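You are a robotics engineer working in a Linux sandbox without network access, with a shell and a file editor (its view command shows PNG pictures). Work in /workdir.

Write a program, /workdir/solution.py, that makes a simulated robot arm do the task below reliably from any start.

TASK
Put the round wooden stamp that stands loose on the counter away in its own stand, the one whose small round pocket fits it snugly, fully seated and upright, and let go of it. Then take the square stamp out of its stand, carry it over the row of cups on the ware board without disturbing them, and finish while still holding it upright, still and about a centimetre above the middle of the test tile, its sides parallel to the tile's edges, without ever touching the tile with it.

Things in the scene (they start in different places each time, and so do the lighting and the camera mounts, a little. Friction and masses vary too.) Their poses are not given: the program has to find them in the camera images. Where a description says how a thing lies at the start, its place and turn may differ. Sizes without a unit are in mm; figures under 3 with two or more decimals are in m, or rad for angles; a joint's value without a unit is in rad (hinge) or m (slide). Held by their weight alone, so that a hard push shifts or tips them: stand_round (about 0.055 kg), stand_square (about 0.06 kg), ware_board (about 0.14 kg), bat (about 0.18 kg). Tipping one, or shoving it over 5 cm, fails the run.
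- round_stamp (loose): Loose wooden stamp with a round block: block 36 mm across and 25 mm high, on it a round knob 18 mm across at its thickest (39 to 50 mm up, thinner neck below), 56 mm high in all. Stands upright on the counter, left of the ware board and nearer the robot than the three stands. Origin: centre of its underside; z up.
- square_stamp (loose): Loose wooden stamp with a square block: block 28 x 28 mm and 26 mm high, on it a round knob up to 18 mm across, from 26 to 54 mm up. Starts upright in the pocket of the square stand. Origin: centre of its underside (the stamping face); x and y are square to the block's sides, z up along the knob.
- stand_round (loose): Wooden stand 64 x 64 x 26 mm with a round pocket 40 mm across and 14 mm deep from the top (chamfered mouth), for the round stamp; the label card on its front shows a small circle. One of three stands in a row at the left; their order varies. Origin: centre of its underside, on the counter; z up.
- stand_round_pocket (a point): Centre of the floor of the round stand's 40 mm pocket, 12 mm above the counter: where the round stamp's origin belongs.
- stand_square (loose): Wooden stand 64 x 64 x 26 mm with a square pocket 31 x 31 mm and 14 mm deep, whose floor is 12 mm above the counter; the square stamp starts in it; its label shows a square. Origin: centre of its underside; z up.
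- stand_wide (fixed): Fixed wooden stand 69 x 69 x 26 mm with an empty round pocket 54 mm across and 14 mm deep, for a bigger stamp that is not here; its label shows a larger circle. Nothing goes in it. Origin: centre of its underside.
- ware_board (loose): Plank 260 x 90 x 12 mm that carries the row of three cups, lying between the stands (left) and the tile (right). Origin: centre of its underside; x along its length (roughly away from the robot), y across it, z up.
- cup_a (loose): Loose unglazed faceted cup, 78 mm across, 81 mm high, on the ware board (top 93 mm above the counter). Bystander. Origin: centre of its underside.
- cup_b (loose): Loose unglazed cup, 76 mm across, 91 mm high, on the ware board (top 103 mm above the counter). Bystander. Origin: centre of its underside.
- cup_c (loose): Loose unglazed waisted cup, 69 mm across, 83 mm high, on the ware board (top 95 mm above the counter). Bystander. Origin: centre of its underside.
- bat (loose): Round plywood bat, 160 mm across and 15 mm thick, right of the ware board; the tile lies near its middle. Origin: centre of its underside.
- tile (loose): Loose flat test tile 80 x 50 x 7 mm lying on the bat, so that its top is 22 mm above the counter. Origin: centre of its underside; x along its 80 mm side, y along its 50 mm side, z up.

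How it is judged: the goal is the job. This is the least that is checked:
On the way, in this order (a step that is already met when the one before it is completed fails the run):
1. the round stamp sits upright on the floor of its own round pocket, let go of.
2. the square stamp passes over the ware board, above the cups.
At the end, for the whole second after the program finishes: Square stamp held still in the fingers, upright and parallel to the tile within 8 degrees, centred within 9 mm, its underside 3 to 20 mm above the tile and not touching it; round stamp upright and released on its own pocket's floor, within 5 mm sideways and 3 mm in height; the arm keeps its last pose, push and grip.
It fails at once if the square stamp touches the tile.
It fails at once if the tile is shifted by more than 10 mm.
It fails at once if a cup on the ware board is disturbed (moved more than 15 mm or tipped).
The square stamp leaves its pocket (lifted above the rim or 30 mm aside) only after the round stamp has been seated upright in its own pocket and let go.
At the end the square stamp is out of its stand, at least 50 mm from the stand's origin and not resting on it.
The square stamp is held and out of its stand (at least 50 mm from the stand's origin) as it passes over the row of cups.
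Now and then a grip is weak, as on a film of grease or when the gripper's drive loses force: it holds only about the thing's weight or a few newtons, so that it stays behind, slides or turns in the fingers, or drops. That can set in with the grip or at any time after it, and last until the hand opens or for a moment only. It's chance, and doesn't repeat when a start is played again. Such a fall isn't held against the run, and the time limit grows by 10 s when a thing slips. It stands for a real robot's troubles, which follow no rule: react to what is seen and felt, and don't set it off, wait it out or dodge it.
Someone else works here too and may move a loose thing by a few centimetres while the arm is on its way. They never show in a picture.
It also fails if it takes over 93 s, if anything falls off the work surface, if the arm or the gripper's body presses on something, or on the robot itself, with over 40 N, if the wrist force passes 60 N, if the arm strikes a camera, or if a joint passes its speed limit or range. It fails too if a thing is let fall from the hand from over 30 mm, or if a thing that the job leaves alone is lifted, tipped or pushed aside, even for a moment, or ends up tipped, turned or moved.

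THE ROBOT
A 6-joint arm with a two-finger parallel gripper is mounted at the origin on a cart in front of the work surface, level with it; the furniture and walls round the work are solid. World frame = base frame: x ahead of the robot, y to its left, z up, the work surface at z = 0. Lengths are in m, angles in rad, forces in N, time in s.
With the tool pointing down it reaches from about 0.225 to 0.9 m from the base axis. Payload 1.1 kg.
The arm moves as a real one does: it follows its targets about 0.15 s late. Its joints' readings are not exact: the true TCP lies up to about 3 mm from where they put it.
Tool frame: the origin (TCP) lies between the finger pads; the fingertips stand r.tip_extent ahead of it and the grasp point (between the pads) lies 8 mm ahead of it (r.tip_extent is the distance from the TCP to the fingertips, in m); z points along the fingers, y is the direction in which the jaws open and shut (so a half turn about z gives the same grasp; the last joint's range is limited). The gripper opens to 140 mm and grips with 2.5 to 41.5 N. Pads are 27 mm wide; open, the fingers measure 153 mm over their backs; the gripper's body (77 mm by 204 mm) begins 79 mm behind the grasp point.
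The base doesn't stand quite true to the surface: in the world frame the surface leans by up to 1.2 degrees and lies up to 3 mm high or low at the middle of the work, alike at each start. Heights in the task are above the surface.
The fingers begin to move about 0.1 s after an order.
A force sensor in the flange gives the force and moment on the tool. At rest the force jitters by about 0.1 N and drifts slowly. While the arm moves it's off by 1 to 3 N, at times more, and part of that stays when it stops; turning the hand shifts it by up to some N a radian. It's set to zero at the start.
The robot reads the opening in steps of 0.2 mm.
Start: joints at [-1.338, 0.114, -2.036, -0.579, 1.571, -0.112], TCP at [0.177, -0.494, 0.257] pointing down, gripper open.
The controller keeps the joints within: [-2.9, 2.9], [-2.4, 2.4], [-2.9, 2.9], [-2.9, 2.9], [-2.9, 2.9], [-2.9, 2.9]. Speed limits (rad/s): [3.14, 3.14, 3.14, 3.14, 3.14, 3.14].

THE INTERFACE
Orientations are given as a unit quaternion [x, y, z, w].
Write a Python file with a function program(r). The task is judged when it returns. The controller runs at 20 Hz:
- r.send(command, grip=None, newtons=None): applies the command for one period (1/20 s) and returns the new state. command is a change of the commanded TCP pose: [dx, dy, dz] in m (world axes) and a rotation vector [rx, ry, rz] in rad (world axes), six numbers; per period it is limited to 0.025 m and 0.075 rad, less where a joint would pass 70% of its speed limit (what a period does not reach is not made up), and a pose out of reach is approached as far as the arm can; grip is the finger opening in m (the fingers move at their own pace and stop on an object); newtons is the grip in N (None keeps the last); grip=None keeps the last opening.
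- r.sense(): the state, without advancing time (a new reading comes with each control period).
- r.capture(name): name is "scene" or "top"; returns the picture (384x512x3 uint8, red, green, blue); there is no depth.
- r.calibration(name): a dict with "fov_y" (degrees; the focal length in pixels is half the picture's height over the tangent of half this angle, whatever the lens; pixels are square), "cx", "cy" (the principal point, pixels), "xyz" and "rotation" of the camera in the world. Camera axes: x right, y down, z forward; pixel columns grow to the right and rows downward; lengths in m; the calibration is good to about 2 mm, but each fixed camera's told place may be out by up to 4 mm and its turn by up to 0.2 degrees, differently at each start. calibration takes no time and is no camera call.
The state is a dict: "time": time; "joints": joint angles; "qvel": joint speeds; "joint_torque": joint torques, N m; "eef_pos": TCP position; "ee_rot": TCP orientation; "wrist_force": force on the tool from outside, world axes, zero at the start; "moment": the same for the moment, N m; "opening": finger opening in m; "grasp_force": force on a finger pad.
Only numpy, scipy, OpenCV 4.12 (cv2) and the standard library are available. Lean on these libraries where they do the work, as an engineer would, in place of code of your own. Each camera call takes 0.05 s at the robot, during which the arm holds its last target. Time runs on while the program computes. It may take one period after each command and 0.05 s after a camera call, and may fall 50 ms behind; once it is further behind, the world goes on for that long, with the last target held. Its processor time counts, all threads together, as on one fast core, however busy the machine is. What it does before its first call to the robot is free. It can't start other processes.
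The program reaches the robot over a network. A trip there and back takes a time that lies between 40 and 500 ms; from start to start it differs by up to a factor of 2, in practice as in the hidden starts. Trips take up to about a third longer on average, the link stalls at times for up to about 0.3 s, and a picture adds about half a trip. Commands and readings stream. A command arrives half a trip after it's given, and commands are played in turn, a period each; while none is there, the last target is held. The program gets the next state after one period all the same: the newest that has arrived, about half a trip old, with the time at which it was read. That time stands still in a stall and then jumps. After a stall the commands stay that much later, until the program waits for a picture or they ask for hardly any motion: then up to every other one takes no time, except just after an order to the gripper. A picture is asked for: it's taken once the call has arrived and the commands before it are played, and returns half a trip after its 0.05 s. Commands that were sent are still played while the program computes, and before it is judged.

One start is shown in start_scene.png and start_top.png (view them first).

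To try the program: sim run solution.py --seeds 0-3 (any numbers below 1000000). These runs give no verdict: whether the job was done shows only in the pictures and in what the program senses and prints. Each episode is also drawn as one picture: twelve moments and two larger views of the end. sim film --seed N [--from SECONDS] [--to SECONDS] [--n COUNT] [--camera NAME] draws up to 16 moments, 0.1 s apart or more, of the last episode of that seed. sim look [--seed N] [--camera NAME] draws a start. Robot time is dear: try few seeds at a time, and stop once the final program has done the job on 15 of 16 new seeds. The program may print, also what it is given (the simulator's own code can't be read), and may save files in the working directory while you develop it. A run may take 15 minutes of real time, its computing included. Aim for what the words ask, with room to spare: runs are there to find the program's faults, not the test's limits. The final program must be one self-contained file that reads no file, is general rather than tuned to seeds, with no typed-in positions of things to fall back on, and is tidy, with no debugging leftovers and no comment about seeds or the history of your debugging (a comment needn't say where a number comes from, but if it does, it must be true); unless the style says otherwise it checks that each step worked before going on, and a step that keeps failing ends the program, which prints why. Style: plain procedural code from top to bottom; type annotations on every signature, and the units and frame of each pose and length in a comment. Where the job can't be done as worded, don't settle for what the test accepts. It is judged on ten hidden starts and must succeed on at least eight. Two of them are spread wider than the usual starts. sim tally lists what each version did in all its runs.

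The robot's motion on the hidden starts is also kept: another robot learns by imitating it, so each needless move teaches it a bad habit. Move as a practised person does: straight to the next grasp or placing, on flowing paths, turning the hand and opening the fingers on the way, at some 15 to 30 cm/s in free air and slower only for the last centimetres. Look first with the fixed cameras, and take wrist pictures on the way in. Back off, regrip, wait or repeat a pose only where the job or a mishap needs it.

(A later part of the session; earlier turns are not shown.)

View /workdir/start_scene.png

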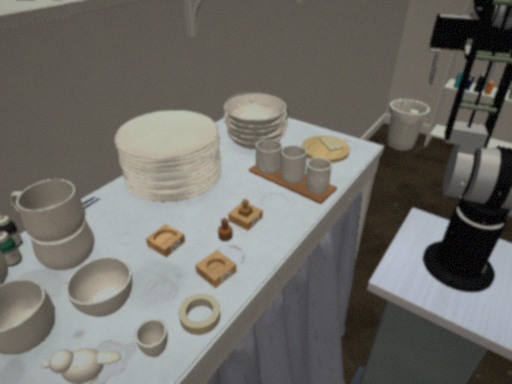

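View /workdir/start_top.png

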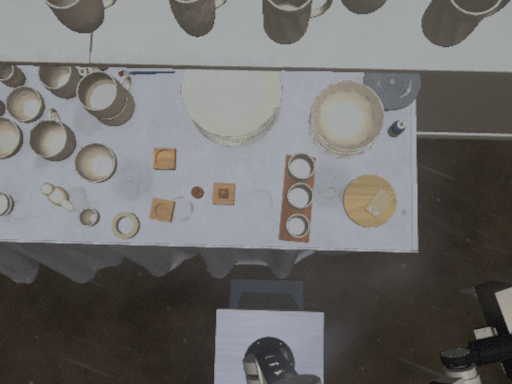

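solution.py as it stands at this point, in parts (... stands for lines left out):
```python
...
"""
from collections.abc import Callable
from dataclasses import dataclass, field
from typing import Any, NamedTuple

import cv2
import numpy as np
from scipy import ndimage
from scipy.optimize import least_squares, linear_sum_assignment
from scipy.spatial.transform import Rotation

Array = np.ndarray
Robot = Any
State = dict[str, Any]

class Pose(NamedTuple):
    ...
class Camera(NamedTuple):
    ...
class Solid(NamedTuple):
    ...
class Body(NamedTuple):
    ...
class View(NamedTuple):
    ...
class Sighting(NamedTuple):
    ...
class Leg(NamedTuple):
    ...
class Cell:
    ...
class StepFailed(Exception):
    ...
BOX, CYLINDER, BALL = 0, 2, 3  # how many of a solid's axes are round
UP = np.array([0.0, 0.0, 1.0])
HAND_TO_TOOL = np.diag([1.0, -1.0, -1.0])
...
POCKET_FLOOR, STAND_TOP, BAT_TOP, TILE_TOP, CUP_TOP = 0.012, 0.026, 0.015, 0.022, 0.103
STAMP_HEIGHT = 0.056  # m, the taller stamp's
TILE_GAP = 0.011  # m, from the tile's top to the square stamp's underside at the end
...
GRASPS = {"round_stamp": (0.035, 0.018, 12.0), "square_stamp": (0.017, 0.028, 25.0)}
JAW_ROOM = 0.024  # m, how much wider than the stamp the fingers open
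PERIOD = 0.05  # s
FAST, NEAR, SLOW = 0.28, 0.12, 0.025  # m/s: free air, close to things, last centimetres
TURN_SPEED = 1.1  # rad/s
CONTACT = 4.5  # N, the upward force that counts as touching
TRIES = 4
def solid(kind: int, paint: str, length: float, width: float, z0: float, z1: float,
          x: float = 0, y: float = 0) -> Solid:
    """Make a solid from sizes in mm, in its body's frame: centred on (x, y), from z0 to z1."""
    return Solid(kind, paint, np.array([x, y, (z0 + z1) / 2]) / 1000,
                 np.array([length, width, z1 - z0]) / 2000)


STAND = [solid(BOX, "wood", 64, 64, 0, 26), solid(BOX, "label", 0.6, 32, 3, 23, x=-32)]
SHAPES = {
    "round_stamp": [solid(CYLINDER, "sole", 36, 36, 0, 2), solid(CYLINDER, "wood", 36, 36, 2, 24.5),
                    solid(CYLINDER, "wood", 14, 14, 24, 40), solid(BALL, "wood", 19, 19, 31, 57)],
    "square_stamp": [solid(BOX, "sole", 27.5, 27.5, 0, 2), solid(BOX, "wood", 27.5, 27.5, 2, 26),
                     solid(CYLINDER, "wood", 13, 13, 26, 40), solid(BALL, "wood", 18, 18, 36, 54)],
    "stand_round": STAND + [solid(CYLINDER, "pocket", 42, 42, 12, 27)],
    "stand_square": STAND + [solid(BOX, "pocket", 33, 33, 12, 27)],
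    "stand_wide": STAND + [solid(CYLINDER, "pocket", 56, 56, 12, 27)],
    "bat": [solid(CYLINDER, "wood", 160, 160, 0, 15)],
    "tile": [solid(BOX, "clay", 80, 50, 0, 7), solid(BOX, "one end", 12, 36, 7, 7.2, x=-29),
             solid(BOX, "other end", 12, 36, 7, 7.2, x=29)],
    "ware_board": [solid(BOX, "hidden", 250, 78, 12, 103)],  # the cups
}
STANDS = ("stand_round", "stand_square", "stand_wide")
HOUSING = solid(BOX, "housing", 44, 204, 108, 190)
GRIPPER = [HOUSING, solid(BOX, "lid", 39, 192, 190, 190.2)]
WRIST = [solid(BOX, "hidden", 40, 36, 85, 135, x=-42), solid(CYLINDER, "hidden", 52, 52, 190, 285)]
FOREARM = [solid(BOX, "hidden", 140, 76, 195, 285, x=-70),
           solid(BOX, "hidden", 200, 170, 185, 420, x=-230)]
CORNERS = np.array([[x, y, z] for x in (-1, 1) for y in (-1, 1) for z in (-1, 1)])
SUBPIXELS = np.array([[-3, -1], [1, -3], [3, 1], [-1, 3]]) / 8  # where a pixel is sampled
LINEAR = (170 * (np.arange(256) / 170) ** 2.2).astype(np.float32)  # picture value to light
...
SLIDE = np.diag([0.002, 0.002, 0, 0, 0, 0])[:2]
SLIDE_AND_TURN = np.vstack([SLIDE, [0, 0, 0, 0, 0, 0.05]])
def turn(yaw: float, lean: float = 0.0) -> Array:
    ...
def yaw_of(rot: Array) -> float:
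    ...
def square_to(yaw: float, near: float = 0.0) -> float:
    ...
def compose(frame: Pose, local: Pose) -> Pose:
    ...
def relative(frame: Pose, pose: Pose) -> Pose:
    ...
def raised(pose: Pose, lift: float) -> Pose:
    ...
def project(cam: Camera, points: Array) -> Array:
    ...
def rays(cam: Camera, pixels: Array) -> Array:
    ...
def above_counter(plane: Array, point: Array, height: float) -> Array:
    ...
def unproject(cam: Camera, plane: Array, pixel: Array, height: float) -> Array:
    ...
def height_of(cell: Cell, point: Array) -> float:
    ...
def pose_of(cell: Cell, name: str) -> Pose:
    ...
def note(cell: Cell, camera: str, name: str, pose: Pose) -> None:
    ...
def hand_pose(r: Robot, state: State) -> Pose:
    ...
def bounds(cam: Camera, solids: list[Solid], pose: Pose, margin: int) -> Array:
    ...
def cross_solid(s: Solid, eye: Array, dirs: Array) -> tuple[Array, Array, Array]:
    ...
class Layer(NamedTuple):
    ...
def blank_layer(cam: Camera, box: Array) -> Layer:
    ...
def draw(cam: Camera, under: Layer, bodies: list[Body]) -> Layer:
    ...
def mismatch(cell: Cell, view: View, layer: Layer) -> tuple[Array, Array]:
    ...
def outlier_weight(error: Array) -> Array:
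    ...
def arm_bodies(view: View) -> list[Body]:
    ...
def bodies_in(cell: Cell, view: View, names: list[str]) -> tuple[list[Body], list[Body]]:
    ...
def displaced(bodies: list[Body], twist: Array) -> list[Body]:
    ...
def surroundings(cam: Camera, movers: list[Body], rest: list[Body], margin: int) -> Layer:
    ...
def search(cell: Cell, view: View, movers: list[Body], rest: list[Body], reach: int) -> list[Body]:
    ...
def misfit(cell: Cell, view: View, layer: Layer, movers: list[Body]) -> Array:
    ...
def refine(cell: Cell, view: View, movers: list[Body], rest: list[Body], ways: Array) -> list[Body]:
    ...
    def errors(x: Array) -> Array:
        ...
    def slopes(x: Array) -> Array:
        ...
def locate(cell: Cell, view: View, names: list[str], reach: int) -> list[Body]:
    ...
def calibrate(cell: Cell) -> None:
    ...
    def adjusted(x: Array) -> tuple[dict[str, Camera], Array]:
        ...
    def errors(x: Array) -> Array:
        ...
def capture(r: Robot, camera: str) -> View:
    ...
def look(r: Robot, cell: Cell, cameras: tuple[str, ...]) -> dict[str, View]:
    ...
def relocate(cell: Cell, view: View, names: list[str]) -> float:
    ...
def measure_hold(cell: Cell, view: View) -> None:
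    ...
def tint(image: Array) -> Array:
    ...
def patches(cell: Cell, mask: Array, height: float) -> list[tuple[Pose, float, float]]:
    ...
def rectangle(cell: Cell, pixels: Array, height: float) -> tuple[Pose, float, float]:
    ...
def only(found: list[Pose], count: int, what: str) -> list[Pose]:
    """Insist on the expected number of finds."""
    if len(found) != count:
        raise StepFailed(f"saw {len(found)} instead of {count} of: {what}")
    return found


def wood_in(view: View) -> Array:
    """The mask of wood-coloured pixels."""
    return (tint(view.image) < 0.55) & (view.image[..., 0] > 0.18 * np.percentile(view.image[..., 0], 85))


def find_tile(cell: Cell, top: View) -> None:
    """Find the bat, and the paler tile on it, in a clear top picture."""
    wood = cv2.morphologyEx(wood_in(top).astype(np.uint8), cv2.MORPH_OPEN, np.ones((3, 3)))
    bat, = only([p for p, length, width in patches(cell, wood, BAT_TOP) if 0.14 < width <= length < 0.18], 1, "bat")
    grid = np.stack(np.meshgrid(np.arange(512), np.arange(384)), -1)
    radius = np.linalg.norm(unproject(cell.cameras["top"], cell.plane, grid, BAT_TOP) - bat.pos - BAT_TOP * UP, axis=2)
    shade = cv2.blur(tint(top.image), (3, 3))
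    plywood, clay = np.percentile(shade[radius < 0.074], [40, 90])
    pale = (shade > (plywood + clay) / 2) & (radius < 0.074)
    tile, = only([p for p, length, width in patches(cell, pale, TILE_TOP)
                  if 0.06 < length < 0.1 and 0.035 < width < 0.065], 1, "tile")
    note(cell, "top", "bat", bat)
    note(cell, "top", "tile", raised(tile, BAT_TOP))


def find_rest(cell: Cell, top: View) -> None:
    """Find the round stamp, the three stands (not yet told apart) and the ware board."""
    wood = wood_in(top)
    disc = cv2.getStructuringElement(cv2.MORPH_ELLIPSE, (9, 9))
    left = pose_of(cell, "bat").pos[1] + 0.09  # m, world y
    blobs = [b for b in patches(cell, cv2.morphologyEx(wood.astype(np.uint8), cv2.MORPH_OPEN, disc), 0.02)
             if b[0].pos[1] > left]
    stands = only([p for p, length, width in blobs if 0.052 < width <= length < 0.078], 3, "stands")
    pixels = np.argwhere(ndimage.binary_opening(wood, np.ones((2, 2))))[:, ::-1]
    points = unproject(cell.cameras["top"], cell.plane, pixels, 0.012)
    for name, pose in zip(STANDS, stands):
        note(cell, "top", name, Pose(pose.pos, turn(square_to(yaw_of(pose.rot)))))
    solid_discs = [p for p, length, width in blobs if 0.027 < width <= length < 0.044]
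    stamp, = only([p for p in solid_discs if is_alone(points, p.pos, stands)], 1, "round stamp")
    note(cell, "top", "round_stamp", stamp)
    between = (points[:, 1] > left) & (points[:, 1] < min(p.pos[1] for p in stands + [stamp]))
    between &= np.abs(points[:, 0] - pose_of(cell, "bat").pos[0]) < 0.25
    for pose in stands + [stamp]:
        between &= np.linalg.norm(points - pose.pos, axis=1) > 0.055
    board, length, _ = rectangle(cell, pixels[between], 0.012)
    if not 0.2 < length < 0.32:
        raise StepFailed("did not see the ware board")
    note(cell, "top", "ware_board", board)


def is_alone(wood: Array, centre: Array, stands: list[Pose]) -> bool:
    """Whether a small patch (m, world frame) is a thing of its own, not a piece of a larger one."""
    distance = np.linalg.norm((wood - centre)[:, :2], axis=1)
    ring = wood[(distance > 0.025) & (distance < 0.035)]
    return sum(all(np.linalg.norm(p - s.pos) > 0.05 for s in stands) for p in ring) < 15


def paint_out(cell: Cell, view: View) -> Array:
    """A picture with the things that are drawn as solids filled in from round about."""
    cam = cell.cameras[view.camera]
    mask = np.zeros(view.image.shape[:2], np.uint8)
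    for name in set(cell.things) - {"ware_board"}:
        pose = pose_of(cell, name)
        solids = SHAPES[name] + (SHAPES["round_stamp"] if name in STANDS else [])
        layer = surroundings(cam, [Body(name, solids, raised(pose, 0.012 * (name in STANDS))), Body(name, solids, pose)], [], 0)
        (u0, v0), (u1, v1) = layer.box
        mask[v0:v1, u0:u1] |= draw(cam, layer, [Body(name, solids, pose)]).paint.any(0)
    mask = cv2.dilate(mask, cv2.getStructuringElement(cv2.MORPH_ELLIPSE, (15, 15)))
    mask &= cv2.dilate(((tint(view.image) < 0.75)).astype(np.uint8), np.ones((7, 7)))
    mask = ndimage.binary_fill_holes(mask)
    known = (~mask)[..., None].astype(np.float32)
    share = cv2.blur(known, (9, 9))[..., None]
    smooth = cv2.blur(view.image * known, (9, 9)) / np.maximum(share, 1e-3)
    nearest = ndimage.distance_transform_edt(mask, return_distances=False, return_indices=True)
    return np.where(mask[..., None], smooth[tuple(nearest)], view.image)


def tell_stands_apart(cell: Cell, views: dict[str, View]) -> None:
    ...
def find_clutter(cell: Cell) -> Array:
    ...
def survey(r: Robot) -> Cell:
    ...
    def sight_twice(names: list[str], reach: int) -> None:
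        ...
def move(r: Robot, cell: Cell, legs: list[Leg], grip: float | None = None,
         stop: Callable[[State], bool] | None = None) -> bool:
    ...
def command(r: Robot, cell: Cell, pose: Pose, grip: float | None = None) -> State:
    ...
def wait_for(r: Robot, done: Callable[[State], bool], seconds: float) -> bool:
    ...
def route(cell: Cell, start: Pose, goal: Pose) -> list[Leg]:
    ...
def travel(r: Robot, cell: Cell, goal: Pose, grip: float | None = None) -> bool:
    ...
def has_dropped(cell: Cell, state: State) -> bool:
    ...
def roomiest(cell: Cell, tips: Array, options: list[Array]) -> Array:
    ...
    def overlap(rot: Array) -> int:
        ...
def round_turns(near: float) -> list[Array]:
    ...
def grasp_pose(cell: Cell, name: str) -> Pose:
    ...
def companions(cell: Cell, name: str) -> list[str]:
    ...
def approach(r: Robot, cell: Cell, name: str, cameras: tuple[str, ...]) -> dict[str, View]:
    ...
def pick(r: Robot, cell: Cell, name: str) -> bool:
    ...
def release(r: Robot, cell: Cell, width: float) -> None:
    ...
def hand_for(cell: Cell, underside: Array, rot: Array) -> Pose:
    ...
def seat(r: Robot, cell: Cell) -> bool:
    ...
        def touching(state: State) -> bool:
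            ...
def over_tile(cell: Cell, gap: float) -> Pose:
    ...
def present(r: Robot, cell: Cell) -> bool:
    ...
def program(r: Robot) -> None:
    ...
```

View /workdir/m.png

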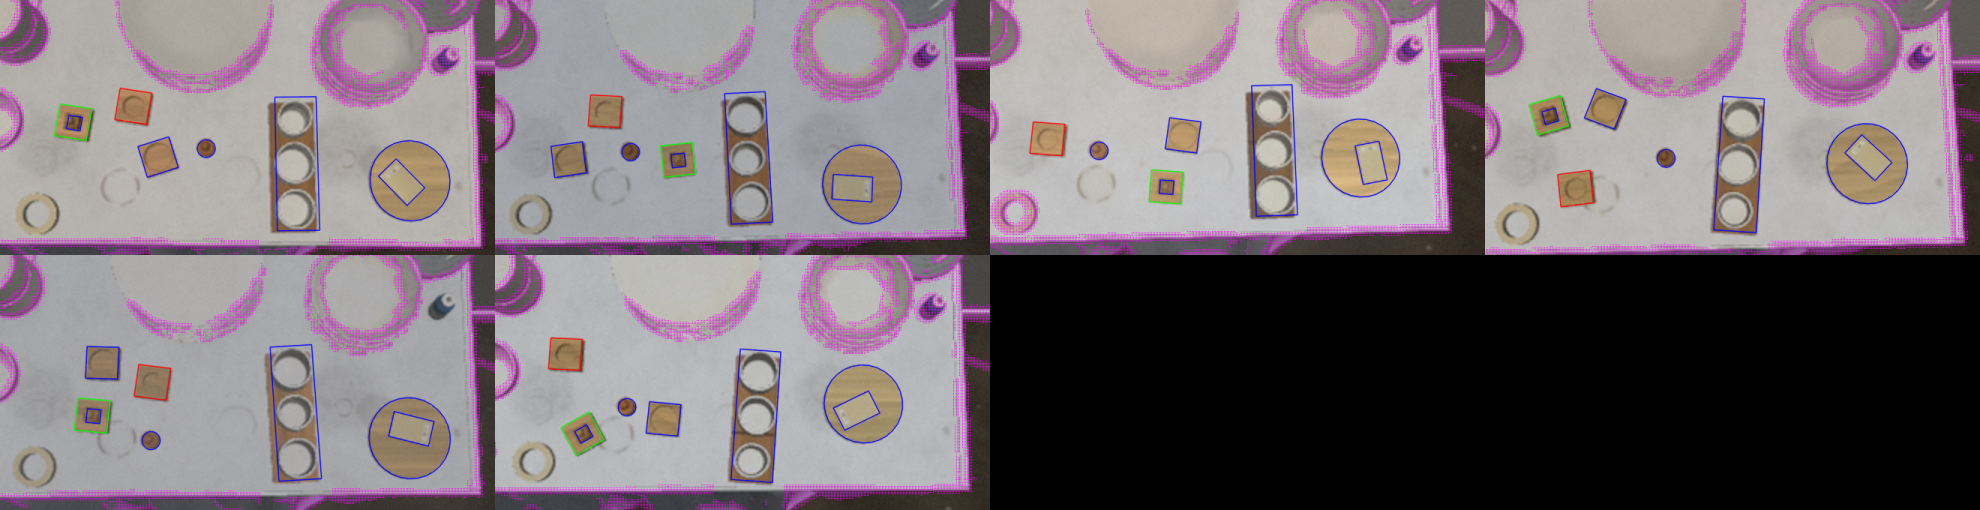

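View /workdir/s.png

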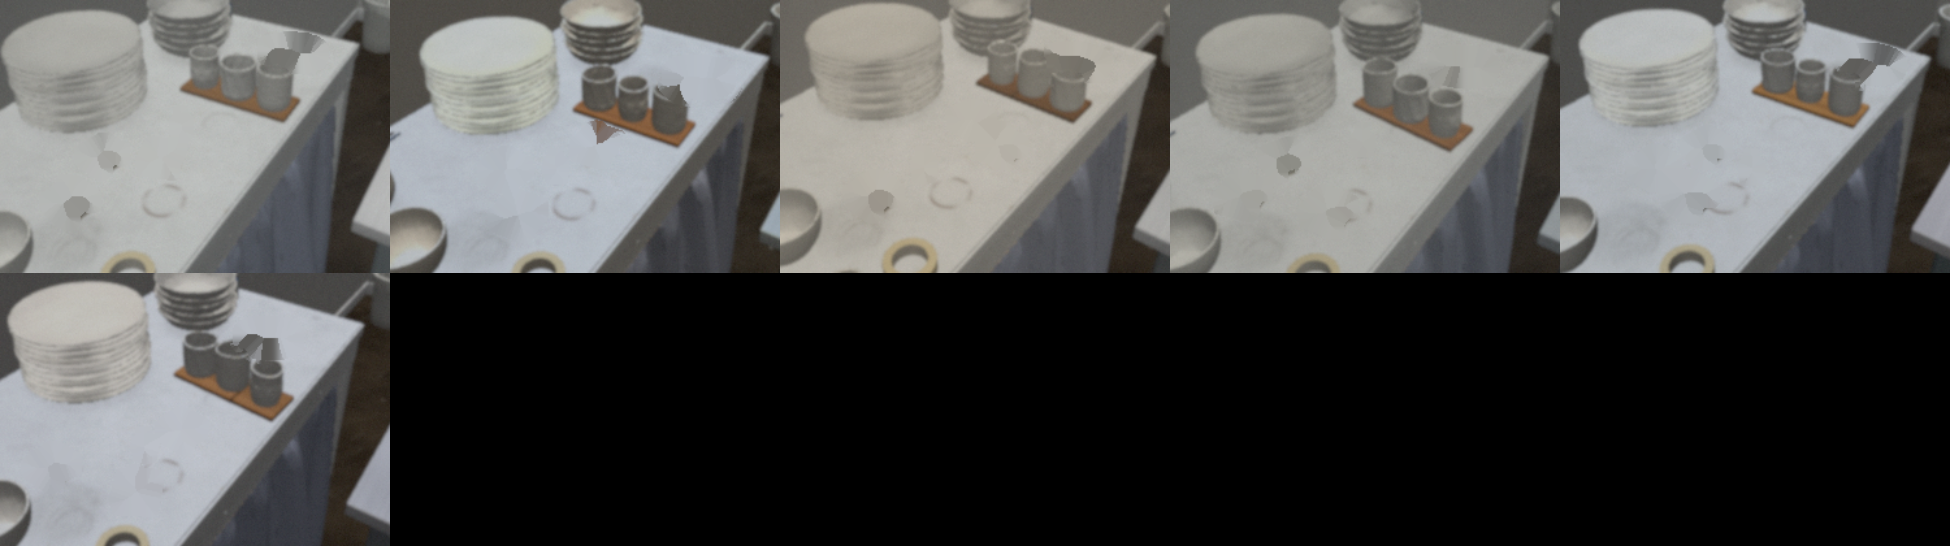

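```bash
cd /workdir; cat > dev/ed.py <<'E'
import re
def sub_def(name,new,fn='solution.py'):
    s=open(fn).read()
    m=re.search(r'^def '+name+r'\(.*?(?=^(def |class |# ---|[A-Z_]+ =)|\Z)',s,re.S|re.M)
    assert m,name
    open(fn,'w').write(s[:m.start()]+(new.strip('\n')+'\n\n\n' if new.strip() else '')+s[m.end():])
def rep(a,b,fn='solution.py'):
    s=open(fn).read();assert s.count(a)==1,(s.count(a),a);open(fn,'w').write(s.replace(a,b))
E
python3 - <<'E'
import sys;sys.path.insert(0,'dev')
from ed import *
sub_def('tint','''
def balanced(image: Array) -> Array:
    """A picture scaled so that its commonest bright colour, the counter's, is (1, 1, 1)."""
    some = image[::4, ::4].reshape(-1, 3)
    return image / np.median(some[some[:, 1] > np.percentile(some[:, 1], 75)], axis=0)


def tint(image: Array) -> Array:
    """Blue over red per pixel: 1 on the counter, about 0.4 on the tile and less on wood."""
    light = balanced(image) + 0.03
    return light[..., 2] / light[..., 0]


def wood_in(image: Array) -> Array:
    """The mask (0 or 1) of wood-coloured pixels; it takes in the tile but not the dark floor."""
    light = balanced(image)
    wood = (tint(image) < 0.55) & (light[..., 0] - light[..., 2] > 0.09)
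    wood = cv2.morphologyEx(wood.astype(np.uint8), cv2.MORPH_OPEN, np.ones((2, 2)), anchor=(0, 0))
    return cv2.morphologyEx(wood, cv2.MORPH_CLOSE, np.ones((3, 3)))
'''.replace('''    wood = cv2.morphologyEx(wood.astype(np.uint8), cv2.MORPH_OPEN, np.ones((2, 2)), anchor=(0, 0))
    return cv2.morphologyEx(wood, cv2.MORPH_CLOSE, np.ones((3, 3)))''','''    return cv2.medianBlur(wood.astype(np.uint8), 3)'''))
s=open('solution.py').read()
a=s.index('def wood_in(view');b=s.index('def find_tile');open('solution.py','w').write(s[:a]+s[b:])
rep('''    wood = cv2.morphologyEx(wood_in(top).astype(np.uint8), cv2.MORPH_OPEN, np.ones((3, 3)))
''','''    wood = wood_in(top.image)
''')
sub_def('find_rest','''
def find_rest(cell: Cell, top: View) -> None:
    """Find the three stands (not yet told apart), the round stamp and the ware board."""
    wood = wood_in(top.image)
    thick = cv2.morphologyEx(wood, cv2.MORPH_OPEN, cv2.getStructuringElement(cv2.MORPH_ELLIPSE, (9, 9)))
    blobs = patches(cell, thick, 0.02)
    stands = only([p for p, length, width in blobs if 0.052 < width <= length < 0.078], 3, "stands")
    for name, pose in zip(STANDS, stands):
        note(cell, "top", name, Pose(pose.pos, turn(square_to(yaw_of(pose.rot)))))

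    pixels = np.argwhere(wood)[:, ::-1]
    points = unproject(cell.cameras["top"], cell.plane, pixels, 0.012)
    bat = pose_of(cell, "bat").pos
    loose = (points[:, 1] > bat[1] + 0.085) & (np.abs(points[:, 0] - bat[0]) < 0.25)
    for pose in stands:
        loose &= np.abs((points - pose.pos) @ pose.rot)[:, :2].max(1) > 0.041

    def wood_round(pose: Pose) -> int:
        distance = np.linalg.norm((points[loose] - pose.pos)[:, :2], axis=1)
        return int(((distance > 0.025) & (distance < 0.04)).sum())

    discs = [p for p, length, width in blobs if 0.025 < width <= length < 0.044]
    stamp, = only(sorted(discs, key=wood_round)[:1], 1, "round stamp")
    note(cell, "top", "round_stamp", stamp)

    loose &= points[:, 1] < min(stamp.pos[1] - 0.025, *(p.pos[1] for p in stands))
    board, length, width = rectangle(cell, pixels[loose], 0.012)
    if not (0.2 < length < 0.3 and width < 0.12):
        raise StepFailed("did not see the ware board")
    note(cell, "top", "ware_board", board)
''')
sub_def('is_alone','')
sub_def('paint_out','''
def paint_out(cell: Cell, view: View) -> Array:
    """A picture with bare counter in place of the stamps, the stands and the bat."""
    mask = np.zeros(view.image.shape[:2], np.uint8)
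    for name in set(cell.things) - {"ware_board"}:
        pose = pose_of(cell, name)
        knob = [solid(BOX, "wood", 18, 18, 0, 66)] * (name in STANDS)
        corners = np.concatenate([s.centre + CORNERS * s.half for s in SHAPES[name] + knob])
        pixels = project(cell.cameras[view.camera], corners @ pose.rot.T + pose.pos)
        cv2.fillConvexPoly(mask, cv2.convexHull(pixels.round().astype(np.int32)), 1)
    mask = cv2.dilate(mask, cv2.getStructuringElement(cv2.MORPH_ELLIPSE, (17, 17))) > 0
    bare = ((np.abs(balanced(view.image) - 1).max(2) < 0.25) & ~mask).astype(np.float32)
    fill = cv2.blur(view.image * bare[..., None], (71, 71)) / (cv2.blur(bare, (71, 71))[..., None] + 1e-6)
    return np.where(mask[..., None], fill, view.image)
''')
rep('''[solid(BOX, "hidden", 250, 78, 12, 103)],  # the cups''','''[solid(BOX, "hidden", 266, 96, 0, 12), solid(BOX, "hidden", 250, 76, 12, 103)],''')
rep("from scipy import ndimage\n","")
E
OMP_NUM_THREADS=1 python3 dev/off.py
```

View /workdir/m.png

View /workdir/s.png

```text
0 t 0.76 plane@.5,.25 / -.3: -1.7 1.2 res [0.09 0.07 0.02 0.08 0.01]
2 t 0.99 plane@.5,.25 / -.3: -3.1 -0.2 res [0.1  0.01 0.07 0.06 0.03]
3 t 1.03 plane@.5,.25 / -.3: -2.8 3.7 res [0.21 0.09 0.04 0.14 0.05]
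4 t 1.01 plane@.5,.25 / -.3: -1.7 4.4 res [0.03 0.04 0.08 0.05 0.1 ]
5 t 0.83 plane@.5,.25 / -.3: -2.5 4.5 res [0.18 0.07 0.02 0.13 0.08]
6 t 0.74 plane@.5,.25 / -.3: -1.2 2.3 res [0.11 0.12 0.12 0.03 0.1 ]
7 t 0.86 plane@.5,.25 / -.3: -1.8 1.8 res [0.1  0.04 0.06 0.21 0.14]
8 t 1.02 plane@.5,.25 / -.3: -1.3 3.2 res [0.12 0.05 0.11 0.11 0.15]
9 t 0.90 plane@.5,.25 / -.3: -2.4 1.1 res [0.05 0.06 0.03 0.05 0.03]
10 t 0.92 plane@.5,.25 / -.3: -1.7 2.5 res [0.3  0.13 0.1  0.08 0.06]
11 t 0.80 plane@.5,.25 / -.3: -2.2 3.1 res [0.07 0.04 0.08 0.06 0.06]
12 t 0.88 plane@.5,.25 / -.3: -1.9 3.3 res [0.04 0.02 0.15 0.01 0.1 ]
13 t 0.94 plane@.5,.25 / -.3: -1.9 2.6 res [0.12 0.04 0.07 0.04 0.08]
14 t 0.92 plane@.5,.25 / -.3: -1.0 2.0 res [0.12 0.08 0.06 0.09 0.01]
15 t 0.94 plane@.5,.25 / -.3: -1.8 1.5 res [0.13 0.19 0.07 0.07 0.02]
16 t 0.89 plane@.5,.25 / -.3: -3.2 -0.0 res [0.09 0.04 0.05 0.13 0.04]
17 t 0.80 plane@.5,.25 / -.3: -2.0 3.4 res [0.06 0.2  0.03 0.02 0.15]
18 t 0.58 plane@.5,.25 / -.3: -1.4 1.8 res [0.01 0.11 0.1  0.06 0.08]
19 t 0.82 plane@.5,.25 / -.3: -2.5 3.6 res [0.12 0.03 0.1  0.14 0.12]
```

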